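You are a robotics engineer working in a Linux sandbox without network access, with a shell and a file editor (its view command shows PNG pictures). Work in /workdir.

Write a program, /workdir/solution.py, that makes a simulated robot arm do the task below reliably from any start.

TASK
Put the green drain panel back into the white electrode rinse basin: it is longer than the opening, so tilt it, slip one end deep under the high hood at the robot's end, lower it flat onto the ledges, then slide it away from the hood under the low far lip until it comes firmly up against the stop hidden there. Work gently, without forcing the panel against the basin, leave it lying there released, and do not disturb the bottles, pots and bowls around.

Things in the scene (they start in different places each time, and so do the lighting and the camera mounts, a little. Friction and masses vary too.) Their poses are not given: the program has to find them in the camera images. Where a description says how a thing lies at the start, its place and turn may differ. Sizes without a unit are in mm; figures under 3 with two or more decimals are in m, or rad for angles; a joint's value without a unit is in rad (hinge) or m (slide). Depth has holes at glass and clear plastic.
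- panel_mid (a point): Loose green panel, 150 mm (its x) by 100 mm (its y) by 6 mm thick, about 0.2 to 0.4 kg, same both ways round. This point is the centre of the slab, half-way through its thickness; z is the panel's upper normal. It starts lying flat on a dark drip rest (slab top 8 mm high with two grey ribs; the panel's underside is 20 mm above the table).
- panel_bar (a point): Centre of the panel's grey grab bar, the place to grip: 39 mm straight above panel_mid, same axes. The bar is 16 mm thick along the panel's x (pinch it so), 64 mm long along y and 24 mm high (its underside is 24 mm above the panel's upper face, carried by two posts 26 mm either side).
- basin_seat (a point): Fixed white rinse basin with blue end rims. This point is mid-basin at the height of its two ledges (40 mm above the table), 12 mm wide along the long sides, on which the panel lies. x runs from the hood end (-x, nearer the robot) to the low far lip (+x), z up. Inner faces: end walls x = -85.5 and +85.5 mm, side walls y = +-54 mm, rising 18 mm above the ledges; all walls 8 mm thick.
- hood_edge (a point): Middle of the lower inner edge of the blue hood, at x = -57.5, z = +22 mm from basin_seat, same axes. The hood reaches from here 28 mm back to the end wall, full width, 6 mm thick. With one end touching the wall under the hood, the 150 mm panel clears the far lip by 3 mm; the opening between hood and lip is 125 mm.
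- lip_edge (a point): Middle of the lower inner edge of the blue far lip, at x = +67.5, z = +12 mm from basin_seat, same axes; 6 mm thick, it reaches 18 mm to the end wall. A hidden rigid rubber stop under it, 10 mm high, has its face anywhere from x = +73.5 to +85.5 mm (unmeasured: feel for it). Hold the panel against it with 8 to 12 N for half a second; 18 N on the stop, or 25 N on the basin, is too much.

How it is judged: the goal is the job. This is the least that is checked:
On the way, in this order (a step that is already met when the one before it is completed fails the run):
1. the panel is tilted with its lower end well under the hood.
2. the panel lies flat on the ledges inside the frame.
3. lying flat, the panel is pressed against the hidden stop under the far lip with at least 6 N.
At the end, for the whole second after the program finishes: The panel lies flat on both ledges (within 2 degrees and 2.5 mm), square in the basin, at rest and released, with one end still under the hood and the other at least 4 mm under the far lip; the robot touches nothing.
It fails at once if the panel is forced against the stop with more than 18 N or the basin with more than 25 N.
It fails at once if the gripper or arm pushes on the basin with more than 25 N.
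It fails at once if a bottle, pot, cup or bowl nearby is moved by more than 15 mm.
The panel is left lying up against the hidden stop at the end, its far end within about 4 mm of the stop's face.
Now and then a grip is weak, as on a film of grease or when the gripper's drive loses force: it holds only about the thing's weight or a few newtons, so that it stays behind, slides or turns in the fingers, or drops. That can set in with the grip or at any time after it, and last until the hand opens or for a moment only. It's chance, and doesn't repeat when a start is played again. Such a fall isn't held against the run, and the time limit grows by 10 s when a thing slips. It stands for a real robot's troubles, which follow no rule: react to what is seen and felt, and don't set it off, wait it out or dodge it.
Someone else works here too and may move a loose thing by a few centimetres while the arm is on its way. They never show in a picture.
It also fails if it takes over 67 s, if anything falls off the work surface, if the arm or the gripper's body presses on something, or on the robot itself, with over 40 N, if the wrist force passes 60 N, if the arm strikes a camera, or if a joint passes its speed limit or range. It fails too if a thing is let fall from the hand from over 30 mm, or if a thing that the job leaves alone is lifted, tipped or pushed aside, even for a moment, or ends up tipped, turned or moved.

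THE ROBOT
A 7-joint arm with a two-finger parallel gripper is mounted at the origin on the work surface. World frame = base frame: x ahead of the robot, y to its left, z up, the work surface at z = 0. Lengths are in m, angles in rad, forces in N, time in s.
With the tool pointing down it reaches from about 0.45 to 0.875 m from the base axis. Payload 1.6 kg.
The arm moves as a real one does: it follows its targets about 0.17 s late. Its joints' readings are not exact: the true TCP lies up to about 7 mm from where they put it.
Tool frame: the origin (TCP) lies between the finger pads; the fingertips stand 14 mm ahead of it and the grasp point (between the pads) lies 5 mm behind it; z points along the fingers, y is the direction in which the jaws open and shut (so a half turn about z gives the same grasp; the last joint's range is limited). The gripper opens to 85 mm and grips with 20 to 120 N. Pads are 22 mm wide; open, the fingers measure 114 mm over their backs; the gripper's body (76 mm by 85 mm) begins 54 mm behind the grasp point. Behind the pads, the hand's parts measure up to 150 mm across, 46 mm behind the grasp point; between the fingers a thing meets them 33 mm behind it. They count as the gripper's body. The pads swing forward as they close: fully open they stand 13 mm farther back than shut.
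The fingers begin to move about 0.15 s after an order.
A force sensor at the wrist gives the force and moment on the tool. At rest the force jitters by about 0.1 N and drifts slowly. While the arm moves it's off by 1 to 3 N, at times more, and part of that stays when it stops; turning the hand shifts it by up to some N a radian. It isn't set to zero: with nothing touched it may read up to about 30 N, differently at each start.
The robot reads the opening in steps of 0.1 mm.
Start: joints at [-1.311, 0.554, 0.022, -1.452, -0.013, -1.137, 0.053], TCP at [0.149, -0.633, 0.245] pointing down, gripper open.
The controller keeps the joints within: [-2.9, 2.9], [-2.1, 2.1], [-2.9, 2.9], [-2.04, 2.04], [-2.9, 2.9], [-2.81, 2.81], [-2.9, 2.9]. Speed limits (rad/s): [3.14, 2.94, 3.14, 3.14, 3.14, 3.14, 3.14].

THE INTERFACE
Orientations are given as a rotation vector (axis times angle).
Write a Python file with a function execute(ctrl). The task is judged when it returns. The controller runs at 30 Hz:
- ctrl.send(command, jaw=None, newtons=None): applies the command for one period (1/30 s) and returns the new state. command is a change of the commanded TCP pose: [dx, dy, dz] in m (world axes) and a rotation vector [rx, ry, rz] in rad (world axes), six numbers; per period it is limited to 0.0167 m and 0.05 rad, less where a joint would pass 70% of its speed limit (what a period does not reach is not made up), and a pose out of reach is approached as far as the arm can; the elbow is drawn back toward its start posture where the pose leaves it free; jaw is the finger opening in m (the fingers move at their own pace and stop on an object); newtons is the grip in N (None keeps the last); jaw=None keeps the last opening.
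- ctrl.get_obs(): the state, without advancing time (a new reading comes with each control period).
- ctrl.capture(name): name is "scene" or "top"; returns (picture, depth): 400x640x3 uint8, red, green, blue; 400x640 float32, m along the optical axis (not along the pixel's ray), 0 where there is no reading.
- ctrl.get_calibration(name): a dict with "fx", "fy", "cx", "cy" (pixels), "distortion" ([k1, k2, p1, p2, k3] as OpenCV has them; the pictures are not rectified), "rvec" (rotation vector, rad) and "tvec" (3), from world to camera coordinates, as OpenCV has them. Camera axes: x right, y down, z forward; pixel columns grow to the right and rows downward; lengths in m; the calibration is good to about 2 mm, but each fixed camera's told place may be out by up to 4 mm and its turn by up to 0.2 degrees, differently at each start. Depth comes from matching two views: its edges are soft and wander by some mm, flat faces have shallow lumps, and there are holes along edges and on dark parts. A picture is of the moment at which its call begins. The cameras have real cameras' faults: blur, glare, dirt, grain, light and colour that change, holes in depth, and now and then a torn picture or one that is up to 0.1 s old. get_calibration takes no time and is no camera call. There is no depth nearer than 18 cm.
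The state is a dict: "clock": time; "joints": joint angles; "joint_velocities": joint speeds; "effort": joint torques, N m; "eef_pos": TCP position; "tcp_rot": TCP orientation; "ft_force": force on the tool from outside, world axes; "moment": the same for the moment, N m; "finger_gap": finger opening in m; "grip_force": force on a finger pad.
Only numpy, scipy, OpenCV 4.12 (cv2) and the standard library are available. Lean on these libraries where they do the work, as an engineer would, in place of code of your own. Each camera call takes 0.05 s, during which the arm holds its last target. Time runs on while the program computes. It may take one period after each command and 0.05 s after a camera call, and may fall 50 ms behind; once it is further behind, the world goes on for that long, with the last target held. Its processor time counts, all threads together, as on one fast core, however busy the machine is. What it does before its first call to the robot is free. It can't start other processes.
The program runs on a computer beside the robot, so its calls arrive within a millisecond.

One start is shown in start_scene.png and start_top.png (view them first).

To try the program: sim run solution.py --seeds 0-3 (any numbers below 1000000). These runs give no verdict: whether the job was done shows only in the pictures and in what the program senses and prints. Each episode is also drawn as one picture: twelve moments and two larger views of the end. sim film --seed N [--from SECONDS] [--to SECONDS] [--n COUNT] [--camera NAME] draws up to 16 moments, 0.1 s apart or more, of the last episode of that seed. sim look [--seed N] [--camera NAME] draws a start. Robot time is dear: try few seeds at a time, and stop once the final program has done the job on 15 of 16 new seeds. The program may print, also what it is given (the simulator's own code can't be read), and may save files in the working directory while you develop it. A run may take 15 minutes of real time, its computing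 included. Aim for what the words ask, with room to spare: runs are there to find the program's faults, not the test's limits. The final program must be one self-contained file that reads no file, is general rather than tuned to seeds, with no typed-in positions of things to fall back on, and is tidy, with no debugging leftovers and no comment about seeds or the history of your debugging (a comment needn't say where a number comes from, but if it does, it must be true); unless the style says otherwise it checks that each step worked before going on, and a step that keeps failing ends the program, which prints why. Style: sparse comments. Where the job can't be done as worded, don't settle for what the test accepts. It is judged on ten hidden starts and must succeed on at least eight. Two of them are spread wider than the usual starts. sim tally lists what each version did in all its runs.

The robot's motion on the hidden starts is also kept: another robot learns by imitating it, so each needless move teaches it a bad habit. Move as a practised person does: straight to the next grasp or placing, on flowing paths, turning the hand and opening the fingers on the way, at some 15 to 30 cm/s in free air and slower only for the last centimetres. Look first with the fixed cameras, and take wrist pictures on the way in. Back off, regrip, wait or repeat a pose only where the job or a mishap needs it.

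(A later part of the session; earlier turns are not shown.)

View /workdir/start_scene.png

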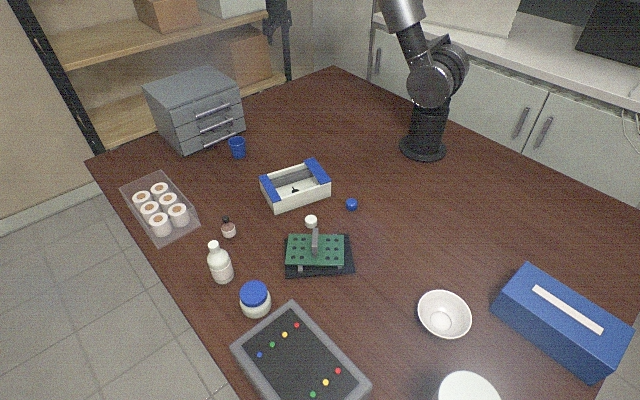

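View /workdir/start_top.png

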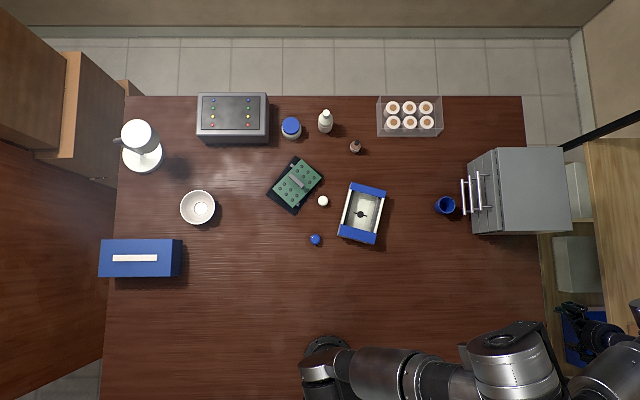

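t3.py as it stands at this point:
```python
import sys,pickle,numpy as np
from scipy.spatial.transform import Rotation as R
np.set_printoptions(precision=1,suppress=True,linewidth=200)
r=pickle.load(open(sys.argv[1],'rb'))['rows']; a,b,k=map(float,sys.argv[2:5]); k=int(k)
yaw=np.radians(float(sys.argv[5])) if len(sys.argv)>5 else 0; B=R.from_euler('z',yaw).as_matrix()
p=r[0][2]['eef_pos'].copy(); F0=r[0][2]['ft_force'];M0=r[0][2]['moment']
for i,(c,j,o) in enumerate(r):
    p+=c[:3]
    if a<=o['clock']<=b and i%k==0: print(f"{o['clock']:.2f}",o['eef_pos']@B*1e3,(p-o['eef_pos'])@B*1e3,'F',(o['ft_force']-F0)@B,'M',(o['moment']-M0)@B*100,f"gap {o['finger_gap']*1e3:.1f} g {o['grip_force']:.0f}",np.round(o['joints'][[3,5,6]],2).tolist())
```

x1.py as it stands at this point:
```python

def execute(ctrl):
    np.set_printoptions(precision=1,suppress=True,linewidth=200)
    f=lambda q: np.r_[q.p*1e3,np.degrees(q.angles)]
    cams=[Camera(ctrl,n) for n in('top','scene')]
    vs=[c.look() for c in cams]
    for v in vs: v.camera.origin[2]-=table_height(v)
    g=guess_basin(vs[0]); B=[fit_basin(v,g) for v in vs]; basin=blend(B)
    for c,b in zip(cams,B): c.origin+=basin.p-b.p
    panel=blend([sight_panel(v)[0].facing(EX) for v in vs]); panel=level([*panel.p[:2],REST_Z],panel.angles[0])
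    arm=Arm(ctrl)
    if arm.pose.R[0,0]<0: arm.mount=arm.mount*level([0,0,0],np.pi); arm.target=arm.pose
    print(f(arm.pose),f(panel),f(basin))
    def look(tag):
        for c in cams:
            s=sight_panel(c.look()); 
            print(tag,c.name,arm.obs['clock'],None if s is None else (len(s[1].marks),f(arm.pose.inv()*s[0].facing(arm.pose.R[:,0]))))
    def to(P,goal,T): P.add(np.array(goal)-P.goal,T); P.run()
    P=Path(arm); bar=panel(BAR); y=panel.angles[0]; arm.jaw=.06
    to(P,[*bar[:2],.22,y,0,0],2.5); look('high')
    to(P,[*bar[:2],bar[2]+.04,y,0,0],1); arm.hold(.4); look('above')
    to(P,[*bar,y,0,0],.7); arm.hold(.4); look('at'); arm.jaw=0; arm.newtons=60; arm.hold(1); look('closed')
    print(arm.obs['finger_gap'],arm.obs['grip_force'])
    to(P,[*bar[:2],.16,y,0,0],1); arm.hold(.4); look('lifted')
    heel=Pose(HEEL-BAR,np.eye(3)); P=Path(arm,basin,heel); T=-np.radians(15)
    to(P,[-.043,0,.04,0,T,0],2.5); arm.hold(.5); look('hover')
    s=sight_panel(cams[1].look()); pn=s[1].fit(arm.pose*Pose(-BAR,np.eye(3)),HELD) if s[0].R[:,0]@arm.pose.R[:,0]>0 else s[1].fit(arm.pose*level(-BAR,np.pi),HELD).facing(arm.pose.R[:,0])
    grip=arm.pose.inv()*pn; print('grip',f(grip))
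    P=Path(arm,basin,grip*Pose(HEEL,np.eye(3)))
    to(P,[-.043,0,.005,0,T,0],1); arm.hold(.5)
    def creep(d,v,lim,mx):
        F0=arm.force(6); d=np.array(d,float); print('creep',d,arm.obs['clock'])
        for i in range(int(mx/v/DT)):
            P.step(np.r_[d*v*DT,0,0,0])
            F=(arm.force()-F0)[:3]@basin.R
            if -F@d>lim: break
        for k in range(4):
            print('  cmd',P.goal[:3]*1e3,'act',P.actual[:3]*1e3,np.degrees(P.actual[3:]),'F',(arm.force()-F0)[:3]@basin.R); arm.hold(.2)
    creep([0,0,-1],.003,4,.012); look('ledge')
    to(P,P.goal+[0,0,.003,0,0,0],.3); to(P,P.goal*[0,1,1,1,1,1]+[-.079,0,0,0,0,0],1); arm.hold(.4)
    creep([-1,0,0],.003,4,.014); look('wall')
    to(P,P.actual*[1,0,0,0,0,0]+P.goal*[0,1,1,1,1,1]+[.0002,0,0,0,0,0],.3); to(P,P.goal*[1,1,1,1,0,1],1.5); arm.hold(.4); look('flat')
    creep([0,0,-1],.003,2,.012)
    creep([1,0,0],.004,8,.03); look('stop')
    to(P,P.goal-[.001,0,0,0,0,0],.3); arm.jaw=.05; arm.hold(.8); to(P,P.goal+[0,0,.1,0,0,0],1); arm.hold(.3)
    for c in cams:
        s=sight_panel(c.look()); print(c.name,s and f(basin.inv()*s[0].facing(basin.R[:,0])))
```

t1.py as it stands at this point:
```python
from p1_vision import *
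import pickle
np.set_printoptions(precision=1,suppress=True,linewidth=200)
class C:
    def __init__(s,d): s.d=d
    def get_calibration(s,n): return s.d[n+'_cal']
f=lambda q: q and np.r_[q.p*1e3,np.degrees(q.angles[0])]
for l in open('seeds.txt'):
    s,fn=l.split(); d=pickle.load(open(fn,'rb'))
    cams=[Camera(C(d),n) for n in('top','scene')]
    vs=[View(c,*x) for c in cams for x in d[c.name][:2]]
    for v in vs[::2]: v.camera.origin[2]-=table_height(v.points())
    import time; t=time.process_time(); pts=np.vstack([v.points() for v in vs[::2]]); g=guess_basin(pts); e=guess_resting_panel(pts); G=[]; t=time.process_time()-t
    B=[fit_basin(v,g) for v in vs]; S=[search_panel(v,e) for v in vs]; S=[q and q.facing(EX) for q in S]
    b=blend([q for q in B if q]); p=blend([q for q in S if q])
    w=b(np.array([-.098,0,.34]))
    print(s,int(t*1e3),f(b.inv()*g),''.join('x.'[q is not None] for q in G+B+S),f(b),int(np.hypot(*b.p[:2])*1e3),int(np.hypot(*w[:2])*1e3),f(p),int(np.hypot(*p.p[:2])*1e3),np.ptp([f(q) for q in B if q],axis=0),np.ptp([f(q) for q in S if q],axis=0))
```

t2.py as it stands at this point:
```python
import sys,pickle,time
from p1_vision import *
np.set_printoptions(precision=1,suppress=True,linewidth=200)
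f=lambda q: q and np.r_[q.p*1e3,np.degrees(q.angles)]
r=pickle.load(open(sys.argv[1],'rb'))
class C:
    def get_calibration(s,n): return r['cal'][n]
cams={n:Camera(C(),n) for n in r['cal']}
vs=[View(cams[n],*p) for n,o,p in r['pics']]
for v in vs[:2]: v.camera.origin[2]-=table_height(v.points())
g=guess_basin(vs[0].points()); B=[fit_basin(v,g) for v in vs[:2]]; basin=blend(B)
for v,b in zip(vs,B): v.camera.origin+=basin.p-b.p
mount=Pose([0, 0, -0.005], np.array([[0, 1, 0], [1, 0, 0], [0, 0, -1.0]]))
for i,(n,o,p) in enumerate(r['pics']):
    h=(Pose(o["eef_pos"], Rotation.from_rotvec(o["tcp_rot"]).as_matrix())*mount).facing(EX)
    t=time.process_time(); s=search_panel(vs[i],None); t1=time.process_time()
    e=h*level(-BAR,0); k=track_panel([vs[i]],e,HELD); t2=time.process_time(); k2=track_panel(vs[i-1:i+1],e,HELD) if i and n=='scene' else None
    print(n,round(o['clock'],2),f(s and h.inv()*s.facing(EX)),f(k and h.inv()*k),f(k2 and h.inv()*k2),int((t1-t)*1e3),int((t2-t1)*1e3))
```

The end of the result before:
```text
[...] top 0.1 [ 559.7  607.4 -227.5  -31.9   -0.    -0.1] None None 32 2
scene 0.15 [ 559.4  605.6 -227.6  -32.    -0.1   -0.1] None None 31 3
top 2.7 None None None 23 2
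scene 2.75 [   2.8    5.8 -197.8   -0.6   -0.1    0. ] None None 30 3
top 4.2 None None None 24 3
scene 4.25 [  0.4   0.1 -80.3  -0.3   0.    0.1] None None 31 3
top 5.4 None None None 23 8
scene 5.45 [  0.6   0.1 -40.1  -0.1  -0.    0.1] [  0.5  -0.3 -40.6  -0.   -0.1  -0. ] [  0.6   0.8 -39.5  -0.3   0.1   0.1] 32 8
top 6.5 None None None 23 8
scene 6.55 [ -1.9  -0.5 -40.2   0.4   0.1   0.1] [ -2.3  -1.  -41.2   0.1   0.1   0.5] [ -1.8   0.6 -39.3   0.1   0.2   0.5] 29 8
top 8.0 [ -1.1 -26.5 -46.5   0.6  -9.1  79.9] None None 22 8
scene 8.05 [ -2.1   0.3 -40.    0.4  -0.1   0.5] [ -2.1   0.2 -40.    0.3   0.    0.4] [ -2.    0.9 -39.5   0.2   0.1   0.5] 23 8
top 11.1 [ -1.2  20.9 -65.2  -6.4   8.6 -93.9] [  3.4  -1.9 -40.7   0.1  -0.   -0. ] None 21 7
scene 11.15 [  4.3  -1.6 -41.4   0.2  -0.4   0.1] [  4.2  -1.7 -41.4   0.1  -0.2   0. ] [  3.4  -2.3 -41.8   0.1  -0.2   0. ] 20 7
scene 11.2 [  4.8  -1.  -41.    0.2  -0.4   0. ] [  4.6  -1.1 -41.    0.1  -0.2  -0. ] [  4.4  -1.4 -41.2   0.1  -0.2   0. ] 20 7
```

```bash
cd /workdir; python3 - <<'E'
s=open('x1.py').read()
s=s.replace("table_height(v)","table_height(v.points())").replace("guess_basin(vs[0])","guess_basin(vs[0].points())")
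s=s.replace("sight_panel(v)[0].facing(EX)","search_panel(v,guess_resting_panel(vs[0].points())).facing(EX)")
a=s.index("    def look(");b=s.index("    def to(")
s=s[:a]+'''    def look(tag):
        vs=[c.look() for c in cams]; e=arm.pose*level(-BAR,0); k=track_panel(vs,e,HELD)
        print(tag,round(arm.obs['clock'],2),k and (f(arm.pose.inv()*k),f(basin.inv()*k*Pose(HEEL,np.eye(3))))); return k
'''+s[b:]
a=s.index("    s=sight_panel(cams[1]");b=s.index("    grip=")
s=s[:a]+"    pn=look('hover')\n"+s[b:]
s=s.replace("; look('high')","").replace("arm.hold(.4); look('above')","").replace("; look('closed')","").replace("arm.hold(.5); look('hover')","arm.hold(.5)")
s=s.replace("s=sight_panel(c.look()); print(c.name,s and f(basin.inv()*s[0].facing(basin.R[:,0])))","s=search_panel(c.look(),basin*level([0,0,.003],0)); print(c.name,s and f(basin.inv()*s.facing(basin.R[:,0])))")
open('x1.py','w').write(s)
E
cat p1_vision.py p2_arm.py x1.py logw.py > exp.py; sim run exp.py --seeds 1 | tee o.txt; python3 t3.py $(grep -o 'data/r_.*pkl' o.txt) 11 40 3 8.7
```

```text
seed 1: ran (32.87 s, 0.28 s of it while the program computed)
  peaks (forces smoothed over 0.04 s; joint_speed as a share of its limit): {'wrist_N': 30.89, 'joint_speed': 0.38}
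  printed:
    /workdir/data/r_969935.pkl
    [ 149.3 -632.1  249.4   13.3   -0.     0.1] [554.4  87.1  23.  -18.7   0.    0. ] [ 475.4 -262.7   40.     8.7    0.     0. ]
    at 4.97 (array([  0.7,   0.8, -39.4,  -0.2,   0.1,   0.2]), array([ 65.1, 368.3, -19.2, -27.6,   0.1,   0.1]))
    0.015119999999999998 59.43537712097168
    lifted 7.47 (array([ -2. ,   0.7, -39.3,   0.1,   0.1,   0.5]), array([ 62.8, 369.2,  78. , -27.3,   0.2,   0.4]))
    hover 10.57 (array([  3.5,  -2.3, -41.8,   0.2,  -0.1,   0. ]), array([-39. ,  -3.2,  39. ,   0.1, -15.1,  -0.1]))
    grip [  3.5  -2.3 -41.8   0.2  -0.1   0. ]
    creep [ 0.  0. -1.] 12.175
      cmd [-43.    0.   -3.1] act [-42.8  -0.7  -1.5] [ -0.  -15.   -0.1] F [-0.1  0.5  4.3]
      cmd [-43.    0.   -3.1] act [-42.6  -0.7  -1.8] [  0.  -15.   -0.1] F [-0.1  1.1  7.8]
      cmd [-43.    0.   -3.1] act [-42.6  -0.7  -1.8] [  0.  -15.   -0.1] F [-0.4  1.2  8.2]
      cmd [-43.    0.   -3.1] act [-42.6  -0.7  -1.8] [  0.  -15.   -0.1] F [-0.4  1.2  8.3]
    ledge 15.68 (array([  3.1,  -2.4, -41.9,  -0. ,   0.1,   0.4]), array([-43.1,  -0.6,  -1.8,  -0.2, -14.8,   0.3]))
    creep [-1.  0.  0.] 17.475
      cmd [-85.9   0.   -0.1] act [-84.5  -0.7   1. ] [  0.  -15.1  -0.1] F [4.6 0.  1.2]
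      cmd [-85.9   0.   -0.1] act [-84.5  -0.7   1. ] [  0.  -15.1  -0.2] F [6.  0.2 1.6]
      cmd [-85.9   0.   -0.1] act [-84.5  -0.7   1. ] [  0.  -15.1  -0.2] F [6.1 0.3 1.6]
      cmd [-85.9   0.   -0.1] act [-84.5  -0.7   1. ] [  0.  -15.1  -0.2] F [6.1 0.1 1.6]
    wall 20.57 (array([  3.6,  -3.3, -41.9,   0.3,  -0.2,   0.1]), array([-84.4,  -1.9,   0.9,   0.2, -15.2,  -0.2]))
    flat 22.88 (array([  6.1,   0.4, -39.7,  -0.3,  -0. ,   0.2]), array([-82.1,   2.5,   3.2,  -0.4,   0.2,  -0. ]))
    creep [ 0.  0. -1.] 22.875
      cmd [-84.3   0.   -3.4] act [-84.2  -0.7  -1.6] [-0.  -0.  -0.1] F [0.2 0.1 2.3]
      cmd [-84.3   0.   -3.4] act [-84.1  -0.8  -1.8] [-0.  -0.  -0.1] F [-1.   2.5 13.3]
      cmd [-84.3   0.   -3.4] act [-84.1  -0.8  -1.8] [ 0.   0.  -0.1] F [-2.3  4.7 22. ]
      cmd [-84.3   0.   -3.4] act [-84.1  -0.8  -1.8] [ 0.   0.  -0.1] F [-2.1  4.4 21.3]
    creep [1. 0. 0.] 24.875
      cmd [-71.1   0.   -3.4] act [-75.7  -1.1  -1.4] [-0.1  0.3 -0.1] F [-8.1 -3.5 -3.1]
      cmd [-71.1   0.   -3.4] act [-75.7  -1.1  -1.4] [-0.1  0.3 -0. ] F [-9.5 -2.5  1.4]
      cmd [-71.1   0.   -3.4] act [-75.8  -1.   -1.3] [-0.1  0.4 -0. ] F [-10.6  -0.7   9.9]
      cmd [-71.1   0.   -3.4] act [-75.8  -1.   -1.3] [-0.1  0.4  0. ] F [-11.8  -0.3   7.8]
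    stop 28.98 (array([  4.8,  -0.6, -40.2,   0.2,  -0.5,   0. ]), array([-74.4,   0.7,  -0.1,  -0.1,   0.1,   0. ]))
    top None
    scene [ 1.5  1.7  3.7  0.4 -0.8  0.4]
seed 1 drawn, picture: /workdir/pics/film_43_1.png
1 run
11.01 [ 449.9 -331.8  134.7] [-0.6  0.7 -6. ] F [-0.7  0.1 -1.8] M [ 2.7 29.8  1. ] gap 15.1 g 59 [-1.97, -0.53, 0.72]
11.11 [ 450.4 -332.4  132.3] [-1.8  1.7 -9.4] F [-0.5 -0.2 -1.4] M [ 0.1 26.6 -3.5] gap 15.1 g 59 [-1.97, -0.52, 0.72]
11.21 [ 449.6 -331.8  127.4] [ -1.8   1.6 -11.1] F [-0.5 -0.  -1.4] M [ 0.1 30.6  0.3] gap 15.1 g 59 [-1.97, -0.51, 0.71]
11.31 [ 448.5 -331.1  121.2] [ -1.5   1.3 -11. ] F [-0.6  0.7 -1.6] M [ 0.6 29.2  1.4] gap 15.1 g 59 [-1.98, -0.5, 0.71]
11.41 [ 447.6 -330.6  114.8] [-1.1  1.1 -9.2] F [-0.1  0.  -2.7] M [ 0.6 30.   0.3] gap 15.1 g 59 [-1.98, -0.49, 0.7]
11.51 [ 446.8 -330.1  109.3] [-0.7  0.8 -6.4] F [-0.4 -0.5 -2.5] M [ 2.4 29.2  0. ] gap 15.1 g 59 [-1.99, -0.48, 0.69]
11.61 [ 446.3 -329.8  105.6] [-0.3  0.6 -3.6] F [-0.9  0.  -2.2] M [ 1.3 31.  -0.4] gap 15.1 g 59 [-1.99, -0.47, 0.69]
11.71 [ 446.1 -329.7  103.8] [-0.1  0.5 -1.8] F [-0.6 -0.3 -2.2] M [ 2.8 30.3 -0.4] gap 15.1 g 59 [-1.99, -0.46, 0.68]
11.81 [ 446.1 -329.8  103.3] [-0.1  0.5 -1.3] F [-0.5 -0.  -2.1] M [ 0.2 29.8  0.9] gap 15.1 g 59 [-1.99, -0.46, 0.68]
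11.91 [ 446.1 -329.7  103.2] [-0.1  0.5 -1.2] F [-0.5 -0.  -1.8] M [-0.2 29.5 -1. ] gap 15.1 g 59 [-1.99, -0.46, 0.68]
12.01 [ 445.9 -329.6  103. ] [ 0.1  0.4 -1. ] F [-0.4 -0.3 -1.9] M [ 0.9 28.1  0.4] gap 15.1 g 59 [-1.99, -0.46, 0.68]
12.11 [ 445.8 -329.5  102.8] [ 0.2  0.3 -0.9] F [-0.5 -0.2 -2. ] M [ 0.2 28.7 -0.7] gap 15.1 g 59 [-1.99, -0.46, 0.68]
12.21 [ 445.7 -329.5  102.7] [ 0.3  0.2 -0.8] F [-0.5 -0.  -1.8] M [ 0.3 29.3 -0.2] gap 15.1 g 59 [-1.99, -0.46, 0.68]
12.31 [ 445.5 -329.4  102.5] [ 0.5  0.2 -0.9] F [-0.4 -0.1 -1.9] M [ 1.1 27.7 -0.9] gap 15.1 g 59 [-1.99, -0.46, 0.67]
12.41 [ 445.7 -329.4  102.3] [ 0.3  0.2 -1.1] F [-0.6 -0.2 -1.7] M [ 1.3 28.4 -0.7] gap 15.1 g 59 [-1.99, -0.46, 0.67]
12.51 [ 445.8 -329.5  102.2] [ 0.2  0.3 -1.2] F [-0.6 -0.  -1.6] M [ 2.2 28.5 -0.9] gap 15.1 g 59 [-1.99, -0.46, 0.67]
12.61 [ 445.8 -329.5  101.9] [ 0.2  0.3 -1.2] F [-0.5  0.  -1.7] M [-1.2 28.3 -0.8] gap 15.1 g 59 [-1.99, -0.46, 0.67]
12.71 [ 445.8 -329.5  101.6] [ 0.2  0.3 -1.2] F [-0.6 -0.1 -1.5] M [ 0.5 30.1  0.4] gap 15.1 g 59 [-1.99, -0.46, 0.67]
12.81 [ 445.9 -329.6  101.4] [ 0.1  0.4 -1.3] F [-0.6  0.1 -1.8] M [-1.7 27.6 -0.1] gap 15.1 g 59 [-1.99, -0.46, 0.67]
12.91 [ 446.  -329.6  101.1] [ 0.1  0.4 -1.3] F [-0.4  0.  -1.8] M [ 0.8 28.4 -0.3] gap 15.1 g 59 [-1.99, -0.46, 0.67]
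13.01 [ 446.  -329.7  100.8] [ 0.   0.5 -1.3] F [-0.6 -0.2 -1.7] M [ 1.6 28.7 -0.1] gap 15.1 g 59 [-1.99, -0.46, 0.67]
13.11 [ 446.  -329.7  100.5] [ 0.   0.5 -1.3] F [-0.5  0.1 -1.7] M [ 1.8 29.7 -1.1] gap 15.1 g 59 [-1.99, -0.46, 0.66]
13.21 [ 446.  -329.7  100.2] [ 0.   0.5 -1.3] F [-0.5 -0.  -1.6] M [ 0.4 28.1 -0.4] gap 15.1 g 59 [-1.99, -0.46, 0.66]
13.31 [ 446.  -329.7   99.9] [ 0.   0.5 -1.3] F [-0.3  0.1 -1.8] M [ 1.3 29.4  0.5] gap 15.1 g 59 [-1.99, -0.46, 0.66]
13.41 [ 446.  -329.7   99.6] [-0.   0.5 -1.3] F [-0.5 -0.1 -1.9] M [ 2.7 29.4 -1.1] gap 15.1 g 59 [-1.99, -0.46, 0.66]
13.51 [ 446.  -329.7   99.3] [-0.   0.5 -1.3] F [-0.5  0.1 -1.7] M [ 0.4 30.3 -1. ] gap 15.1 g 59 [-1.99, -0.46, 0.66]
13.61 [ 446.  -329.7   99. ] [-0.   0.5 -1.3] F [-0.4 -0.1 -1.8] M [ 0.6 30.5 -1.6] gap 15.1 g 59 [-1.99, -0.46, 0.66]
13.71 [ 446.  -329.7   98.7] [-0.   0.5 -1.3] F [-0.5 -0.  -2. ] M [ 0.2 28.3  0.3] gap 15.1 g 59 [-1.99, -0.46, 0.66]
13.81 [ 446.  -329.7   98.4] [-0.   0.5 -1.3] F [-0.4 -0.1 -2. ] M [ 1.4 29.  -1.2] gap 15.1 g 59 [-1.99, -0.46, 0.66]
13.91 [ 446.  -329.7   98.1] [-0.   0.5 -1.3] F [-0.4 -0.  -2. ] M [ 2.1 28.1 -0.7] gap 15.1 g 59 [-1.99, -0.46, 0.66]
14.01 [ 446.  -329.7   97.8] [-0.   0.5 -1.3] F [-0.4 -0.  -1.9] M [ 1.1 29.5  0.9] gap 15.1 g 59 [-1.99, -0.46, 0.66]
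14.11 [ 446.  -329.7   97.5] [-0.   0.5 -1.3] F [-0.5 -0.  -1.9] M [ 1.  29.4 -1.2] gap 15.1 g 59 [-1.99, -0.45, 0.65]
14.21 [ 446.  -329.7   97.2] [-0.   0.5 -1.3] F [-0.5  0.  -1.7] M [ 0.4 30.7 -1. ] gap 15.1 g 59 [-1.99, -0.45, 0.65]
14.31 [ 446.  -329.7   96.9] [-0.   0.5 -1.3] F [-0.4  0.  -1.9] M [-0.2 28.  -2.2] gap 15.1 g 59 [-1.99, -0.45, 0.65]
14.41 [ 446.  -329.7   96.6] [-0.   0.5 -1.3] F [-0.6  0.1 -1.9] M [ 2.4 28.1 -1.2] gap 15.1 g 59 [-1.99, -0.45, 0.65]
14.51 [ 446.  -329.7   96.3] [-0.   0.5 -1.3] F [-0.5  0.2 -2.1] M [ 0.  28.  -1.9] gap 15.1 g 59 [-1.99, -0.45, 0.65]
14.61 [ 446.  -329.7   96. ] [-0.   0.5 -1.3] F [-0.5  0.1 -1.9] M [ 1.1 29.  -0.3] gap 15.1 g 59 [-1.99, -0.45, 0.65]
14.71 [ 446.1 -329.7   95.7] [-0.1  0.5 -1.4] F [-0.4  0.  -0.8] M [ 3.2 29.1 -1.1] gap 15.1 g 59 [-1.99, -0.45, 0.65]
14.81 [ 446.1 -329.8   95.6] [-0.1  0.6 -1.5] F [-0.5  0.1  0.8] M [10.8 35.6  0.8] gap 15.1 g 59 [-1.99, -0.45, 0.65]
14.91 [ 446.2 -329.8   95.4] [-0.2  0.6 -1.5] F [-0.6  0.5  3. ] M [19.8 39.6  1.3] gap 15.1 g 59 [-1.99, -0.45, 0.65]
15.01 [ 446.3 -329.8   95.3] [-0.3  0.6 -1.4] F [-0.7  0.7  5. ] M [25.  45.3  2.4] gap 15.1 g 60 [-1.99, -0.45, 0.65]
15.11 [ 446.3 -329.9   95.2] [-0.3  0.6 -1.3] F [-0.6  0.8  6. ] M [27.9 44.5  1.9] gap 15.1 g 60 [-1.99, -0.45, 0.65]
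15.21 [ 446.4 -329.8   95.2] [-0.4  0.6 -1.3] F [-0.8  0.9  6.2] M [29.7 45.1  1.9] gap 15.1 g 60 [-1.99, -0.45, 0.65]
15.31 [ 446.4 -329.8   95.2] [-0.4  0.6 -1.3] F [-0.7  1.1  6.2] M [29.6 48.1  2.4] gap 15.1 g 60 [-1.99, -0.45, 0.65]
15.41 [ 446.4 -329.8   95.2] [-0.4  0.6 -1.3] F [-0.8  1.   6.2] M [32.1 47.7  2. ] gap 15.1 g 60 [-1.99, -0.45, 0.65]
15.51 [ 446.4 -329.9   95.2] [-0.4  0.7 -1.3] F [-0.8  1.2  6.3] M [34.2 48.8  3. ] gap 15.1 g 60 [-1.99, -0.45, 0.65]
15.61 [ 446.4 -329.9   95.2] [-0.4  0.7 -1.3] F [-0.8  1.2  6.4] M [34.1 50.9  2.8] gap 15.1 g 60 [-1.99, -0.45, 0.65]
15.81 [ 446.4 -329.9   95.2] [-0.4  0.7 -1.3] F [-0.9  1.3  6.4] M [35.1 51.8  2.4] gap 15.1 g 60 [-1.99, -0.45, 0.65]
15.91 [ 446.4 -329.9   95.2] [-0.4  0.7 -0.1] F [-1.   1.4  6. ] M [36.4 52.   1.9] gap 15.1 g 60 [-1.99, -0.45, 0.65]
16.01 [ 446.4 -329.9   95.2] [-0.4  0.6  1.5] F [-0.8  1.   4.9] M [32.5 44.1  1.2] gap 15.1 g 60 [-1.99, -0.45, 0.65]
16.11 [ 446.1 -329.8   95.6] [-0.1  0.6  1.3] F [-0.6 -0.2 -0.5] M [ 8.2 24.6 -0.7] gap 15.1 g 59 [-1.99, -0.45, 0.65]
16.21 [ 445.8 -329.6   96.2] [-0.3  0.4  0.7] F [-0.7 -0.  -2.1] M [ 0.6 29.4 -0.9] gap 15.1 g 59 [-1.99, -0.45, 0.65]
16.31 [ 445.6 -329.7   96.9] [-2.3  0.5 -0. ] F [-0.4  0.2 -2. ] M [ 2.1 29.7 -0.2] gap 15.1 g 59 [-1.99, -0.46, 0.65]
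16.41 [ 445.4 -329.8   97.7] [-6.4  0.6 -0.8] F [-0.2 -0.3 -2. ] M [-2.  25.8 -1.4] gap 15.1 g 59 [-1.99, -0.46, 0.64]
16.51 [ 442.4 -328.9   97.7] [-9.7 -0.4 -0.9] F [-0.6 -0.2 -2.4] M [ 2.  26.7 -0.8] gap 15.1 g 59 [-1.99, -0.46, 0.63]
16.61 [ 436.9 -328.7   97.7] [-11.3  -0.5  -0.8] F [-0.  -0.3 -2.2] M [ 2.5 28.3 -0.3] gap 15.1 g 59 [-2.0, -0.45, 0.62]
16.71 [ 430.2 -329.2   97.8] [-11.2  -0.   -0.9] F [-0.4 -0.  -2.2] M [ 0.1 29.5 -0.5] gap 15.1 g 59 [-2.01, -0.45, 0.59]
16.81 [ 423.  -330.1   97.9] [-9.1  0.9 -1. ] F [-0.6  0.3 -2.1] M [ 0.1 31.9 -0.9] gap 15.1 g 59 [-2.02, -0.45, 0.56]
16.91 [ 416.7 -331.3   98. ] [-5.7  2.1 -1.1] F [-0.3 -0.5 -2.1] M [-0.1 31.  -0.4] gap 15.1 g 59 [-2.02, -0.45, 0.53]
17.01 [ 412.7 -331.1   97.9] [-2.7  1.9 -1. ] F [-0.6 -0.2 -2. ] M [ 2.  31.7  0.5] gap 15.1 g 59 [-2.02, -0.46, 0.51]
17.11 [ 410.9 -330.5   97.7] [-0.9  1.3 -0.9] F [-0.5 -0.  -2. ] M [ 0.8 29.9  0.7] gap 15.1 g 59 [-2.03, -0.46, 0.5]
17.21 [ 410.4 -330.    97.7] [-0.4  0.8 -0.8] F [-0.5  0.2 -2.1] M [ 3.5 29.4 -1. ] gap 15.1 g 59 [-2.03, -0.46, 0.49]
17.31 [ 410.3 -329.8   97.7] [-0.3  0.6 -0.8] F [-0.3 -0.  -2.1] M [ 0.3 29.1 -0.7] gap 15.1 g 59 [-2.03, -0.46, 0.49]
17.41 [ 410.2 -329.7   97.6] [-0.2  0.5 -0.8] F [-0.4 -0.1 -2.2] M [ 1.8 28.6  0.3] gap 15.1 g 59 [-2.03, -0.46, 0.49]
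17.51 [ 410.1 -329.7   97.6] [-0.2  0.5 -0.7] F [-0.3 -0.  -2.2] M [ 1.6 27.2  0.1] gap 15.1 g 59 [-2.03, -0.46, 0.49]
17.61 [ 410.  -329.7   97.7] [-0.4  0.5 -0.8] F [-0.5  0.  -2. ] M [ 1.9 28.9  1.7] gap 15.1 g 59 [-2.03, -0.46, 0.49]
17.71 [ 409.8 -329.7   97.7] [-0.5  0.5 -0.9] F [-0.3  0.1 -2.1] M [ 2.1 29.8  1.2] gap 15.1 g 59 [-2.03, -0.46, 0.49]
17.81 [ 409.5 -329.7   97.8] [-0.5  0.5 -0.9] F [-0.4  0.  -1.9] M [ 1.3 29.6  0.3] gap 15.1 g 59 [-2.03, -0.46, 0.48]
17.91 [ 409.2 -329.8   97.8] [-0.5  0.5 -0.9] F [-0.3  0.1 -2. ] M [ 0.7 28.3 -1.7] gap 15.1 g 59 [-2.03, -0.46, 0.48]
18.01 [ 408.9 -329.7   97.8] [-0.5  0.5 -0.9] F [-0.4  0.1 -2.1] M [ 1.  29.2  0.3] gap 15.1 g 59 [-2.03, -0.46, 0.48]
18.11 [ 408.6 -329.7   97.8] [-0.5  0.5 -0.9] F [-0.2  0.1 -2.1] M [ 2.3 27.5 -0.6] gap 15.1 g 59 [-2.03, -0.46, 0.48]
18.21 [ 408.3 -329.7   97.8] [-0.5  0.5 -0.9] F [-0.3  0.  -2.1] M [ 1.1 29.6  0.6] gap 15.1 g 59 [-2.03, -0.46, 0.48]
18.31 [ 408.  -329.7   97.8] [-0.5  0.5 -0.9] F [-0.3 -0.1 -2.1] M [ 1.6 28.4 -0.5] gap 15.1 g 59 [-2.03, -0.46, 0.47]
18.41 [ 407.7 -329.7   97.8] [-0.5  0.5 -0.9] F [-0.3 -0.2 -2. ] M [ 0.4 29.4  0.4] gap 15.1 g 59 [-2.03, -0.46, 0.47]
18.51 [ 407.4 -329.7   97.8] [-0.5  0.5 -0.9] F [-0.5 -0.1 -2. ] M [ 1.6 29.3  0.8] gap 15.1 g 59 [-2.03, -0.46, 0.47]
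18.61 [ 407.2 -329.8   97.8] [-0.5  0.5 -1. ] F [-0.3  0.  -2. ] M [-0.8 27.4  1. ] gap 15.1 g 59 [-2.03, -0.46, 0.47]
18.71 [ 406.9 -329.8   97.8] [-0.5  0.5 -1. ] F [-0.4 -0.3 -2. ] M [ 1.  30.6 -0.7] gap 15.1 g 59 [-2.03, -0.46, 0.47]
18.81 [ 406.5 -329.8   97.9] [-0.5  0.5 -1. ] F [-0.3 -0.1 -2.1] M [ 2.1 29.7  0.9] gap 15.1 g 59 [-2.03, -0.46, 0.46]
18.91 [ 406.3 -329.8   97.9] [-0.6  0.5 -1. ] F [-0.3 -0.3 -2.1] M [ 2.1 29.1  0.1] gap 15.1 g 59 [-2.03, -0.46, 0.46]
19.01 [ 406.  -329.8   97.9] [-0.6  0.5 -1. ] F [-0.4 -0.2 -2. ] M [ 2.  28.3 -0.2] gap 15.1 g 59 [-2.03, -0.46, 0.46]
19.11 [ 405.7 -329.8   97.9] [-0.6  0.5 -1. ] F [-0.4 -0.3 -2.1] M [-0.2 29.6 -0.3] gap 15.1 g 59 [-2.03, -0.46, 0.46]
19.21 [ 405.4 -329.8   97.9] [-0.6  0.5 -1.1] F [-0.4 -0.2 -2. ] M [ 1.  29.8  0.2] gap 15.1 g 59 [-2.03, -0.46, 0.46]
19.31 [ 405.1 -329.8   98. ] [-0.6  0.5 -1.1] F [-0.2 -0.3 -2.1] M [ 1.  28.4  1.2] gap 15.1 g 59 [-2.03, -0.46, 0.45]
19.41 [ 404.8 -329.8   98. ] [-0.6  0.6 -1.1] F [-0.2 -0.2 -2.1] M [ 1.3 29.3 -0.4] gap 15.1 g 59 [-2.03, -0.46, 0.45]
19.51 [ 404.7 -329.8   98.1] [-0.8  0.5 -1.2] F [ 0.6 -0.  -2.2] M [3.9 8.4 1.7] gap 15.1 g 58 [-2.03, -0.46, 0.45]
19.61 [ 404.6 -329.8   98. ] [-1.   0.5 -1.2] F [ 1.7  0.  -1.5] M [  4.7 -15.6   2.7] gap 15.1 g 59 [-2.03, -0.46, 0.45]
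19.71 [ 404.5 -329.8   98. ] [-1.2  0.5 -1.1] F [ 3.   0.1 -1.1] M [  7.2 -44.2   3.6] gap 15.1 g 59 [-2.03, -0.46, 0.45]
19.81 [ 404.5 -329.8   98. ] [-1.3  0.5 -1.2] F [ 4.7 -0.  -0.6] M [  8.7 -80.2   4.2] gap 15.1 g 59 [-2.03, -0.46, 0.44]
19.91 [ 404.4 -329.7   98.1] [-1.3  0.5 -1.2] F [ 5.6  0.1 -0.5] M [  8.9 -99.8   2.8] gap 15.1 g 59 [-2.03, -0.46, 0.44]
20.01 [ 404.4 -329.7   98.1] [-1.3  0.5 -1.2] F [ 5.7  0.2 -0.6] M [   8.6 -105.6    4. ] gap 15.1 g 59 [-2.03, -0.46, 0.44]
20.11 [ 404.4 -329.7   98.1] [-1.3  0.5 -1.2] F [ 5.8  0.2 -0.6] M [   7.9 -105.4    2.3] gap 15.1 g 59 [-2.03, -0.46, 0.44]
20.21 [ 404.4 -329.7   98.1] [-1.3  0.5 -1.2] F [ 5.8  0.1 -0.6] M [   7.5 -105.1    4.5] gap 15.1 g 59 [-2.03, -0.46, 0.44]
20.31 [ 404.4 -329.7   98.1] [-1.3  0.5 -1.2] F [ 5.7  0.2 -0.6] M [   8.4 -105.7    3.4] gap 15.1 g 59 [-2.03, -0.46, 0.44]
20.41 [ 404.4 -329.7   98.1] [-1.3  0.5 -1.2] F [ 5.8  0.1 -0.5] M [   9.7 -104.7    2.7] gap 15.1 g 59 [-2.03, -0.46, 0.44]
20.51 [ 404.4 -329.7   98.1] [-1.3  0.5 -1.2] F [ 5.8  0.2 -0.6] M [   8.4 -103.7    3.4] gap 15.1 g 59 [-2.03, -0.46, 0.44]
20.71 [ 404.4 -329.7   98.1] [-1.2  0.5 -1.2] F [ 5.8  0.1 -0.7] M [   7.9 -104.8    4. ] gap 15.1 g 59 [-2.03, -0.46, 0.44]
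20.81 [ 404.4 -329.7   98.1] [-0.7  0.5 -1.2] F [ 5.8  0.1 -0.5] M [   9.  -104.3    3.8] gap 15.1 g 59 [-2.03, -0.46, 0.44]
20.91 [ 404.4 -329.7   98. ] [ 0.2  0.4 -1.1] F [ 5.3 -0.8 -0.6] M [-10.3 -98.5   2.5] gap 15.1 g 59 [-2.03, -0.46, 0.44]
21.01 [ 404.5 -329.6   97.8] [ 0.2  0.3 -0.9] F [ 4.  -0.9 -1.2] M [-18.2 -66.5   4.6] gap 15.1 g 59 [-2.03, -0.46, 0.44]
21.11 [ 404.5 -329.4   97.6] [ 0.3  0.2 -0.9] F [ 3.4 -1.1 -1.5] M [-21.1 -52.8   6.1] gap 15.1 g 59 [-2.03, -0.46, 0.44]
21.21 [ 404.6 -329.5   97.5] [ 0.7  0.2 -1.2] F [ 3.4 -0.8 -2.4] M [-13.7 -56.8   6.3] gap 15.1 g 58 [-2.03, -0.47, 0.45]
21.31 [ 404.8 -329.5   97.3] [ 1.3  0.3 -1.9] F [ 3.5 -0.5 -2.9] M [ -8.  -61.9   8.4] gap 15.1 g 58 [-2.02, -0.47, 0.45]
21.41 [ 405.4 -329.6   96.7] [ 2.   0.3 -2.7] F [ 3.2 -0.4 -2.8] M [ -1.4 -57.7   7.6] gap 15.1 g 58 [-2.02, -0.48, 0.47]
21.51 [ 406.3 -329.6   95.5] [ 2.5  0.4 -3.1] F [ 2.2 -0.1 -3.1] M [ -2.  -42.3   5.1] gap 15.1 g 59 [-2.0, -0.49, 0.5]
21.61 [ 407.4 -329.6   93.9] [ 2.7  0.4 -3.2] F [ 1.2 -0.8 -1.8] M [ -9.  -24.6   1.5] gap 15.1 g 59 [-1.99, -0.51, 0.53]
21.71 [ 408.6 -329.5   92.2] [ 2.8  0.3 -3.2] F [ 1.  -0.5 -1.3] M [ -8.1 -13.3   1.8] gap 15.1 g 59 [-1.97, -0.53, 0.57]
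21.81 [ 409.7 -329.4   90.4] [ 2.9  0.1 -3.1] F [ 0.7 -0.2 -1.4] M [-6.5 -7.5  1.9] gap 15.1 g 59 [-1.95, -0.55, 0.6]
21.91 [ 410.8 -329.2   88.6] [ 3.  -0.  -3.1] F [-0.3 -0.6 -1.9] M [-2.8 -2.6 -0.6] gap 15.1 g 59 [-1.94, -0.57, 0.63]
22.01 [ 411.9 -329.1   86.8] [ 3.1 -0.1 -3.1] F [-0.3  0.1 -2.3] M [ 1.9 12.   1.4] gap 15.1 g 59 [-1.92, -0.59, 0.66]
22.11 [ 413.5 -329.3   85.2] [ 2.6  0.1 -3.2] F [ 0.1  0.3 -2.1] M [1.  6.6 0.7] gap 15.1 g 59 [-1.9, -0.61, 0.69]
22.21 [ 415.  -329.4   83.5] [ 1.8  0.2 -2.8] F [ 0.1 -0.  -2. ] M [1.6 5.7 3. ] gap 15.1 g 59 [-1.89, -0.63, 0.71]
22.31 [ 416.1 -329.4   82. ] [ 1.1  0.2 -2.1] F [ 0.2 -0.2 -2.2] M [2.1 1.3 0.2] gap 15.1 g 59 [-1.87, -0.65, 0.73]
22.41 [ 416.8 -329.4   81. ] [ 0.6  0.2 -1.2] F [-0.1 -0.1 -2.3] M [ 0.3  1.2 -1.2] gap 15.1 g 59 [-1.86, -0.66, 0.75]
22.51 [ 417.2 -329.5   80.5] [ 0.2  0.3 -0.8] F [-0.2 -0.2 -2. ] M [ 2.1 -0.8  1.1] gap 15.1 g 59 [-1.86, -0.67, 0.76]
22.61 [ 417.2 -329.7   80.6] [ 0.2  0.4 -0.9] F [ 0.   0.1 -1.9] M [ 2.  -0.6  0.5] gap 15.1 g 59 [-1.86, -0.67, 0.76]
22.71 [ 417.1 -330.    80.8] [ 0.3  0.7 -1.1] F [-0.2 -0.1 -2.1] M [ 2.5 -0.3  1.4] gap 15.1 g 59 [-1.86, -0.67, 0.76]
22.81 [ 416.9 -330.2   80.8] [ 0.5  1.  -1.1] F [-0.1 -0.  -1.9] M [ 0.5 -0.3 -0.4] gap 15.1 g 59 [-1.86, -0.67, 0.76]
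23.01 [ 417.8 -329.3   80.5] [-0.4  0.1 -0.9] F [ 0.   0.1 -2. ] M [3.4 0.1 1. ] gap 15.1 g 59 [-1.86, -0.67, 0.77]
23.11 [ 417.7 -329.4   80.4] [-0.3  0.2 -1.1] F [-0.2  0.2 -2.1] M [ 1.1 -0.3  1.1] gap 15.1 g 59 [-1.86, -0.67, 0.77]
23.21 [ 417.7 -329.6   80.3] [-0.3  0.4 -1.3] F [-0.   0.1 -2. ] M [ 1.4 -0.2  0.8] gap 15.1 g 59 [-1.86, -0.67, 0.77]
23.31 [ 417.9 -329.8   80.2] [-0.5  0.6 -1.5] F [ 0.  -0.1 -1.9] M [-0.3 -1.8  1.9] gap 15.1 g 59 [-1.86, -0.67, 0.77]
23.41 [ 417.7 -329.9   79.8] [-0.3  0.6 -1.4] F [-0.2  0.  -1.9] M [2.5 1.7 1.2] gap 15.1 g 59 [-1.86, -0.67, 0.77]
23.51 [ 417.5 -329.8   79.5] [-0.1  0.6 -1.4] F [-0.  -0.  -2.1] M [ 2.  -0.4  0.7] gap 15.1 g 59 [-1.86, -0.67, 0.77]
23.61 [ 417.5 -329.8   79.2] [-0.1  0.6 -1.4] F [-0.1  0.  -2. ] M [ 1.1 -0.6  2.7] gap 15.1 g 59 [-1.86, -0.67, 0.77]
23.71 [ 417.5 -329.8   79. ] [-0.1  0.5 -1.5] F [ 0.  -0.  -2.1] M [ 1.3 -0.8  1. ] gap 15.1 g 59 [-1.86, -0.67, 0.77]
23.81 [ 417.5 -329.8   78.7] [-0.1  0.6 -1.5] F [-0.  -0.1 -2. ] M [0.1 0.9 1. ] gap 15.1 g 59 [-1.86, -0.67, 0.77]
23.91 [ 417.5 -329.8   78.5] [-0.1  0.5 -1.6] F [-0.1  0.  -2. ] M [ 2.5 -0.7  2.1] gap 15.1 g 59 [-1.86, -0.67, 0.77]
24.01 [ 417.6 -329.8   78.3] [-0.1  0.6 -1.7] F [ 0.1  0.1 -0.7] M [ 7.3  5.9 -0.5] gap 15.1 g 59 [-1.86, -0.67, 0.77]
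24.11 [ 417.6 -329.9   78.2] [-0.2  0.6 -1.8] F [0.1 0.1 1. ] M [16.6 16.9 -1.3] gap 15.1 g 59 [-1.86, -0.67, 0.77]
24.21 [ 417.7 -329.9   78. ] [-0.2  0.7 -1.6] F [-0.1  0.5  5. ] M [29.7 26.9 -0.5] gap 15.1 g 60 [-1.86, -0.67, 0.77]
24.31 [ 417.7 -329.9   78. ] [-0.2  0.7 -1.6] F [-1.6  3.3 13.9] M [78.5 49.8  1. ] gap 15.1 g 61 [-1.86, -0.67, 0.78]
24.41 [ 417.7 -329.9   78. ] [-0.2  0.7 -1.6] F [-2.1  4.6 19.7] M [100.4  54.9  -0. ] gap 15.1 g 62 [-1.86, -0.67, 0.78]
24.51 [ 417.7 -329.9   78. ] [-0.2  0.7 -1.6] F [-2.6  4.9 19.5] M [104.4  63.4   0. ] gap 15.1 g 62 [-1.86, -0.67, 0.78]
24.61 [ 417.7 -329.9   78. ] [-0.2  0.7 -1.6] F [-2.2  4.4 19.6] M [97.2 57.2 -0. ] gap 15.1 g 62 [-1.86, -0.67, 0.78]
24.71 [ 417.7 -329.9   78. ] [-0.3  0.7 -1.6] F [-2.2  4.2 19.2] M [94.  53.8 -1.2] gap 15.1 g 62 [-1.86, -0.67, 0.78]
24.81 [ 417.6 -329.9   78. ] [-0.2  0.7 -1.6] F [-1.8  4.  18.9] M [87.8 49.5 -0.7] gap 15.1 g 62 [-1.86, -0.67, 0.78]
24.91 [ 417.6 -329.9   78. ] [-0.1  0.7 -1.6] F [-1.8  3.8 18.5] M [83.8 45.3 -0.4] gap 15.1 g 62 [-1.86, -0.67, 0.78]
25.01 [ 417.7 -329.9   78. ] [ 0.3  0.7 -1.6] F [-2.2  4.  19.2] M [89.2 54.1 -0. ] gap 15.1 g 62 [-1.86, -0.67, 0.78]
25.11 [ 417.7 -329.9   78. ] [ 0.7  0.7 -1.6] F [-3.7  4.9 21.2] M [105.3  76.7   1.7] gap 15.1 g 62 [-1.86, -0.67, 0.78]
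25.21 [ 417.7 -329.9   78. ] [ 1.1  0.7 -1.6] F [-4.1  4.6 22.4] M [99.2 78.5  1.8] gap 15.1 g 62 [-1.86, -0.67, 0.78]
25.31 [ 417.7 -329.9   78. ] [ 1.5  0.7 -1.6] F [-4.4  4.3 23.7] M [96.2 80.1  3.6] gap 15.1 g 63 [-1.86, -0.67, 0.78]
25.41 [ 417.7 -329.9   78. ] [ 1.9  0.7 -1.6] F [-4.8  4.1 24.9] M [89.5 84.5  5.3] gap 15.1 g 63 [-1.86, -0.67, 0.79]
25.51 [ 417.7 -329.9   78. ] [ 2.3  0.7 -1.6] F [-5.6  4.  24.4] M [87.9 95.4  4. ] gap 15.1 g 63 [-1.86, -0.67, 0.79]
25.61 [ 417.7 -329.9   78. ] [ 2.7  0.7 -1.6] F [-6.7  3.9 24.5] M [ 85.4 108.2   8.1] gap 15.1 g 63 [-1.86, -0.67, 0.79]
25.71 [ 417.7 -329.9   78. ] [ 3.   0.7 -1.6] F [-7.5  3.8 24.4] M [ 79.2 121.8   9.7] gap 15.1 g 63 [-1.86, -0.67, 0.79]
25.81 [ 418.2 -330.1   78. ] [ 2.9  0.9 -1.6] F [-5.1  0.8 15.8] M [30.2 81.9 -0.7] gap 15.1 g 61 [-1.86, -0.67, 0.79]
25.91 [ 418.8 -330.1   78. ] [ 2.7  0.9 -1.6] F [-4.3  0.3 13.6] M [23.  76.5 -1.5] gap 15.1 g 61 [-1.86, -0.67, 0.79]
26.01 [ 419.4 -330.1   78. ] [ 2.5  0.9 -1.6] F [-3.7 -0.1 11.8] M [17.9 71.  -0.4] gap 15.1 g 61 [-1.86, -0.67, 0.79]
26.11 [ 419.9 -330.1   78. ] [ 2.4  0.9 -1.6] F [-3.3 -0.4 10.7] M [17.4 66.1 -2.5] gap 15.1 g 61 [-1.86, -0.67, 0.8]
26.21 [ 420.3 -330.1   78. ] [ 2.4  0.9 -1.6] F [-3.7  0.3 12. ] M [27.3 75.6 -0.9] gap 15.1 g 61 [-1.86, -0.67, 0.8]
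26.31 [ 420.8 -330.2   78. ] [ 2.4  0.9 -1.6] F [-3.7  0.2 11.9] M [27.9 77.  -1.4] gap 15.1 g 61 [-1.86, -0.67, 0.8]
26.41 [ 421.2 -330.2   78. ] [ 2.3  1.  -1.6] F [-4.1  0.2 12. ] M [30.5 78.7 -2.1] gap 15.1 g 61 [-1.86, -0.67, 0.8]
26.51 [ 421.7 -330.3   78. ] [ 2.2  1.1 -1.6] F [-4.   0.4 12.1] M [32.  80.8 -2. ] gap 15.1 g 61 [-1.86, -0.67, 0.8]
26.61 [ 422.1 -330.3   78. ] [ 2.2  1.1 -1.6] F [-4.   0.3 12. ] M [33.6 81.5 -1.4] gap 15.1 g 61 [-1.86, -0.67, 0.8]
26.71 [ 422.6 -330.3   78. ] [ 2.2  1.1 -1.6] F [-4.1  0.1 12.1] M [29.6 82.  -2.1] gap 15.1 g 61 [-1.85, -0.67, 0.8]
26.81 [ 423.  -330.4   78. ] [ 2.2  1.1 -1.6] F [-3.9 -0.1 12.1] M [29.2 79.7 -0.5] gap 15.1 g 61 [-1.85, -0.67, 0.81]
26.91 [ 423.4 -330.4   78. ] [ 2.2  1.2 -1.6] F [-3.9 -0.1 12.1] M [27.1 80.9 -0.2] gap 15.1 g 61 [-1.85, -0.67, 0.81]
27.01 [ 423.8 -330.4   78. ] [ 2.2  1.2 -1.6] F [-3.8  0.  11.9] M [27.  80.1 -1.5] gap 15.1 g 61 [-1.85, -0.67, 0.81]
27.11 [ 424.2 -330.4   78. ] [ 2.2  1.2 -1.6] F [-3.9 -0.2 11.9] M [27.7 79.2  0.2] gap 15.1 g 61 [-1.85, -0.67, 0.81]
27.21 [ 424.6 -330.4   78. ] [ 2.2  1.2 -1.6] F [-3.7 -0.2 11.8] M [27.6 80.4  0.2] gap 15.1 g 61 [-1.85, -0.67, 0.81]
27.31 [ 425.  -330.4   78. ] [ 2.2  1.2 -1.6] F [-3.8 -0.2 11.7] M [27.7 82.1 -1.9] gap 15.1 g 61 [-1.85, -0.67, 0.81]
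27.41 [ 425.4 -330.4   78. ] [ 2.1  1.2 -1.6] F [-3.8  0.  11.8] M [26.2 79.3 -2.1] gap 15.1 g 61 [-1.85, -0.67, 0.81]
27.51 [ 425.8 -330.4   78. ] [ 2.2  1.2 -1.6] F [-3.7 -0.2 11.9] M [26.8 78.6 -1.4] gap 15.1 g 61 [-1.85, -0.67, 0.82]
27.61 [ 426.2 -330.4   78. ] [ 2.2  1.2 -1.6] F [-3.7 -0.  11.9] M [25.8 79.5 -0.7] gap 15.1 g 61 [-1.85, -0.67, 0.82]
27.71 [ 426.2 -330.4   78. ] [ 2.5  1.2 -1.6] F [-5.2 -0.  12.7] M [25.7 93.   0.8] gap 15.1 g 61 [-1.85, -0.67, 0.82]
27.81 [ 426.2 -330.4   78. ] [ 2.9  1.2 -1.6] F [-6.3  0.1 13.5] M [ 25.6 103.6   0.7] gap 15.1 g 61 [-1.85, -0.67, 0.82]
27.91 [ 426.3 -330.4   78. ] [ 3.3  1.2 -1.6] F [-7.3  0.3 14. ] M [ 28.2 116.4   1.9] gap 15.1 g 61 [-1.85, -0.67, 0.82]
28.01 [ 426.3 -330.4   78. ] [ 3.7  1.2 -1.6] F [-8.3  0.4 14.7] M [ 28.7 131.7   2.9] gap 15.1 g 61 [-1.85, -0.67, 0.82]
28.11 [ 426.3 -330.4   78. ] [ 4.1  1.2 -1.6] F [-9.3  0.5 15.5] M [ 28.5 142.8   5.2] gap 15.1 g 61 [-1.85, -0.67, 0.82]
28.21 [ 426.3 -330.4   78. ] [ 4.3  1.2 -1.6] F [-10.3   0.7  16.1] M [ 31.2 153.2   5.3] gap 15.1 g 61 [-1.85, -0.68, 0.83]
28.31 [ 426.3 -330.4   78. ] [ 4.3  1.2 -1.6] F [-11.1   1.1  18. ] M [ 34.4 163.9   6.9] gap 15.1 g 62 [-1.85, -0.68, 0.83]
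28.41 [ 426.3 -330.4   78. ] [ 4.3  1.2 -1.6] F [-11.6   1.8  21.6] M [ 47.  170.6   7.9] gap 15.1 g 62 [-1.85, -0.68, 0.83]
28.51 [ 426.3 -330.4   78. ] [ 4.3  1.2 -1.6] F [-12.1   2.8  26. ] M [ 62.  174.7   7.2] gap 15.1 g 63 [-1.85, -0.68, 0.83]
28.61 [ 426.3 -330.4   78. ] [ 4.3  1.2 -1.6] F [-12.6   3.4  28.4] M [ 70.9 178.2   7.8] gap 15.1 g 63 [-1.85, -0.68, 0.83]
28.71 [ 426.3 -330.4   78. ] [ 4.3  1.2 -1.6] F [-13.3   3.7  27.1] M [ 74.  190.1   8. ] gap 15.1 g 63 [-1.85, -0.68, 0.83]
28.81 [ 426.3 -330.4   78. ] [ 4.3  1.2 -1.6] F [-13.8   3.9  26.6] M [ 78.1 195.4   7.2] gap 15.1 g 63 [-1.85, -0.68, 0.83]
28.91 [ 426.3 -330.4   78. ] [ 4.3  1.2 -1.6] F [-14.4   4.2  26.1] M [ 82.1 206.5   6.7] gap 15.1 g 63 [-1.85, -0.68, 0.83]
29.11 [ 426.3 -330.4   78. ] [ 4.3  1.2 -1.6] F [-14.2   4.1  25.5] M [ 76.9 201.    8.4] gap 15.1 g 63 [-1.85, -0.68, 0.83]
29.21 [ 426.3 -330.4   78. ] [ 3.9  1.2 -1.6] F [-13.9   3.9  25.4] M [ 74.1 196.1   7.7] gap 15.1 g 63 [-1.85, -0.68, 0.84]
29.31 [ 426.3 -330.4   78. ] [ 3.4  1.2 -1.6] F [-12.4   3.   23.7] M [ 59.  175.2   5.9] gap 15.1 g 63 [-1.85, -0.68, 0.84]
29.41 [ 426.3 -330.4   78. ] [ 3.3  1.2 -1.6] F [-11.4   3.1  22.9] M [ 59.6 164.1   6.2] gap 15.1 g 62 [-1.85, -0.68, 0.84]
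29.51 [ 426.3 -330.4   78. ] [ 3.3  1.2 -1.6] F [-10.9   2.9  22.5] M [ 56.6 159.5   4.4] gap 15.1 g 62 [-1.85, -0.68, 0.84]
29.61 [ 428.9 -330.7   77.4] [ 0.7  1.4 -1. ] F [ 0.1 -0.1 -0.1] M [ 0.4 -0.8  2.1] gap 26.0 g 0 [-1.85, -0.67, 0.84]
29.71 [ 429.8 -329.7   77.2] [-0.2  0.5 -0.8] F [ 0.  -0.   0.2] M [ 0.3 -1.1  0.9] gap 40.9 g 0 [-1.85, -0.67, 0.84]
29.81 [ 429.9 -329.7   77.1] [-0.3  0.4 -0.8] F [-0.3 -0.1 -0. ] M [-0.4  0.1  0.8] gap 50.0 g 0 [-1.85, -0.67, 0.84]
29.91 [ 429.8 -329.8   77.1] [-0.2  0.6 -0.7] F [-0.2 -0.2  0.1] M [ 2.8 -0.2  1.7] gap 50.0 g 0 [-1.85, -0.67, 0.84]
30.01 [ 429.8 -329.8   77. ] [-0.2  0.6 -0.6] F [-0.  -0.1  0.1] M [ 0.6  0.  -0.2] gap 50.0 g 0 [-1.85, -0.67, 0.84]
30.11 [ 429.6 -329.7   76.8] [-0.   0.5 -0.4] F [-0.3 -0.2  0.2] M [-0.1 -0.7  0.9] gap 50.0 g 0 [-1.85, -0.67, 0.84]
30.21 [ 429.5 -329.7   76.7] [ 0.1  0.4 -0.3] F [-0.2 -0.   0. ] M [ 0.6 -1.1  1.4] gap 50.0 g 0 [-1.85, -0.67, 0.84]
30.31 [ 429.5 -329.6   76.7] [0.1 0.4 1.2] F [-0.2 -0.1  0. ] M [-0.5  0.6  2.8] gap 50.0 g 0 [-1.85, -0.67, 0.84]
30.41 [ 429.4 -329.6   77.6] [0.2 0.4 6.3] F [ 0.3  0.1 -0.3] M [ 0.9 -0.7  1.8] gap 50.0 g 0 [-1.85, -0.67, 0.84]
30.51 [ 428.5 -328.9   80.9] [ 1.1 -0.3 15. ] F [-0.1 -0.2 -0.7] M [0.7 0.5 1.4] gap 50.0 g 0 [-1.85, -0.68, 0.85]
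30.61 [ 428.6 -328.9   89.4] [ 1.  -0.3 23.9] F [0.2 0.  0. ] M [ 0.4 -0.1 -0.7] gap 50.0 g 0 [-1.85, -0.7, 0.85]
30.71 [ 428.9 -329.7  103.9] [ 0.7  0.5 29.2] F [-1.  -0.2  0. ] M [ 0.8 -0.9  1.4] gap 50.0 g 0 [-1.84, -0.73, 0.85]
30.81 [ 429.3 -330.   122. ] [ 0.3  0.8 29.6] F [-0.9 -1.2  0.6] M [-1.1  0.   1.3] gap 50.0 g 0 [-1.83, -0.76, 0.86]
30.91 [ 429.7 -330.2  140.8] [-0.   1.  24.8] F [ 0.2 -0.3  0.3] M [-0.1 -1.4  1.9] gap 50.0 g 0 [-1.81, -0.8, 0.87]
31.01 [ 429.9 -330.3  157.3] [-0.3  1.1 16.2] F [-0.1 -0.5 -0.3] M [ 1.7 -1.1  1.4] gap 50.0 g 0 [-1.8, -0.83, 0.87]
31.11 [ 429.9 -330.3  168.8] [-0.3  1.1  7.4] F [ 0.3 -0.1  0.1] M [-0.2 -1.3  1.3] gap 50.0 g 0 [-1.79, -0.86, 0.88]
31.21 [ 429.5 -330.4  174.4] [0.1 1.1 2. ] F [-0.   0.3  0.2] M [ 0.1 -0.4  0.2] gap 50.0 g 0 [-1.79, -0.87, 0.88]
31.31 [ 429.1 -330.   176.1] [0.5 0.8 0.3] F [-0.1 -0.2  0. ] M [-0.5 -0.2  0.8] gap 50.0 g 0 [-1.79, -0.88, 0.88]
31.41 [ 429.6 -329.1  176.2] [-0.  -0.1  0.2] F [-0.  -0.2  0.1] M [-0.1 -0.2  2. ] gap 50.0 g 0 [-1.79, -0.88, 0.88]
```

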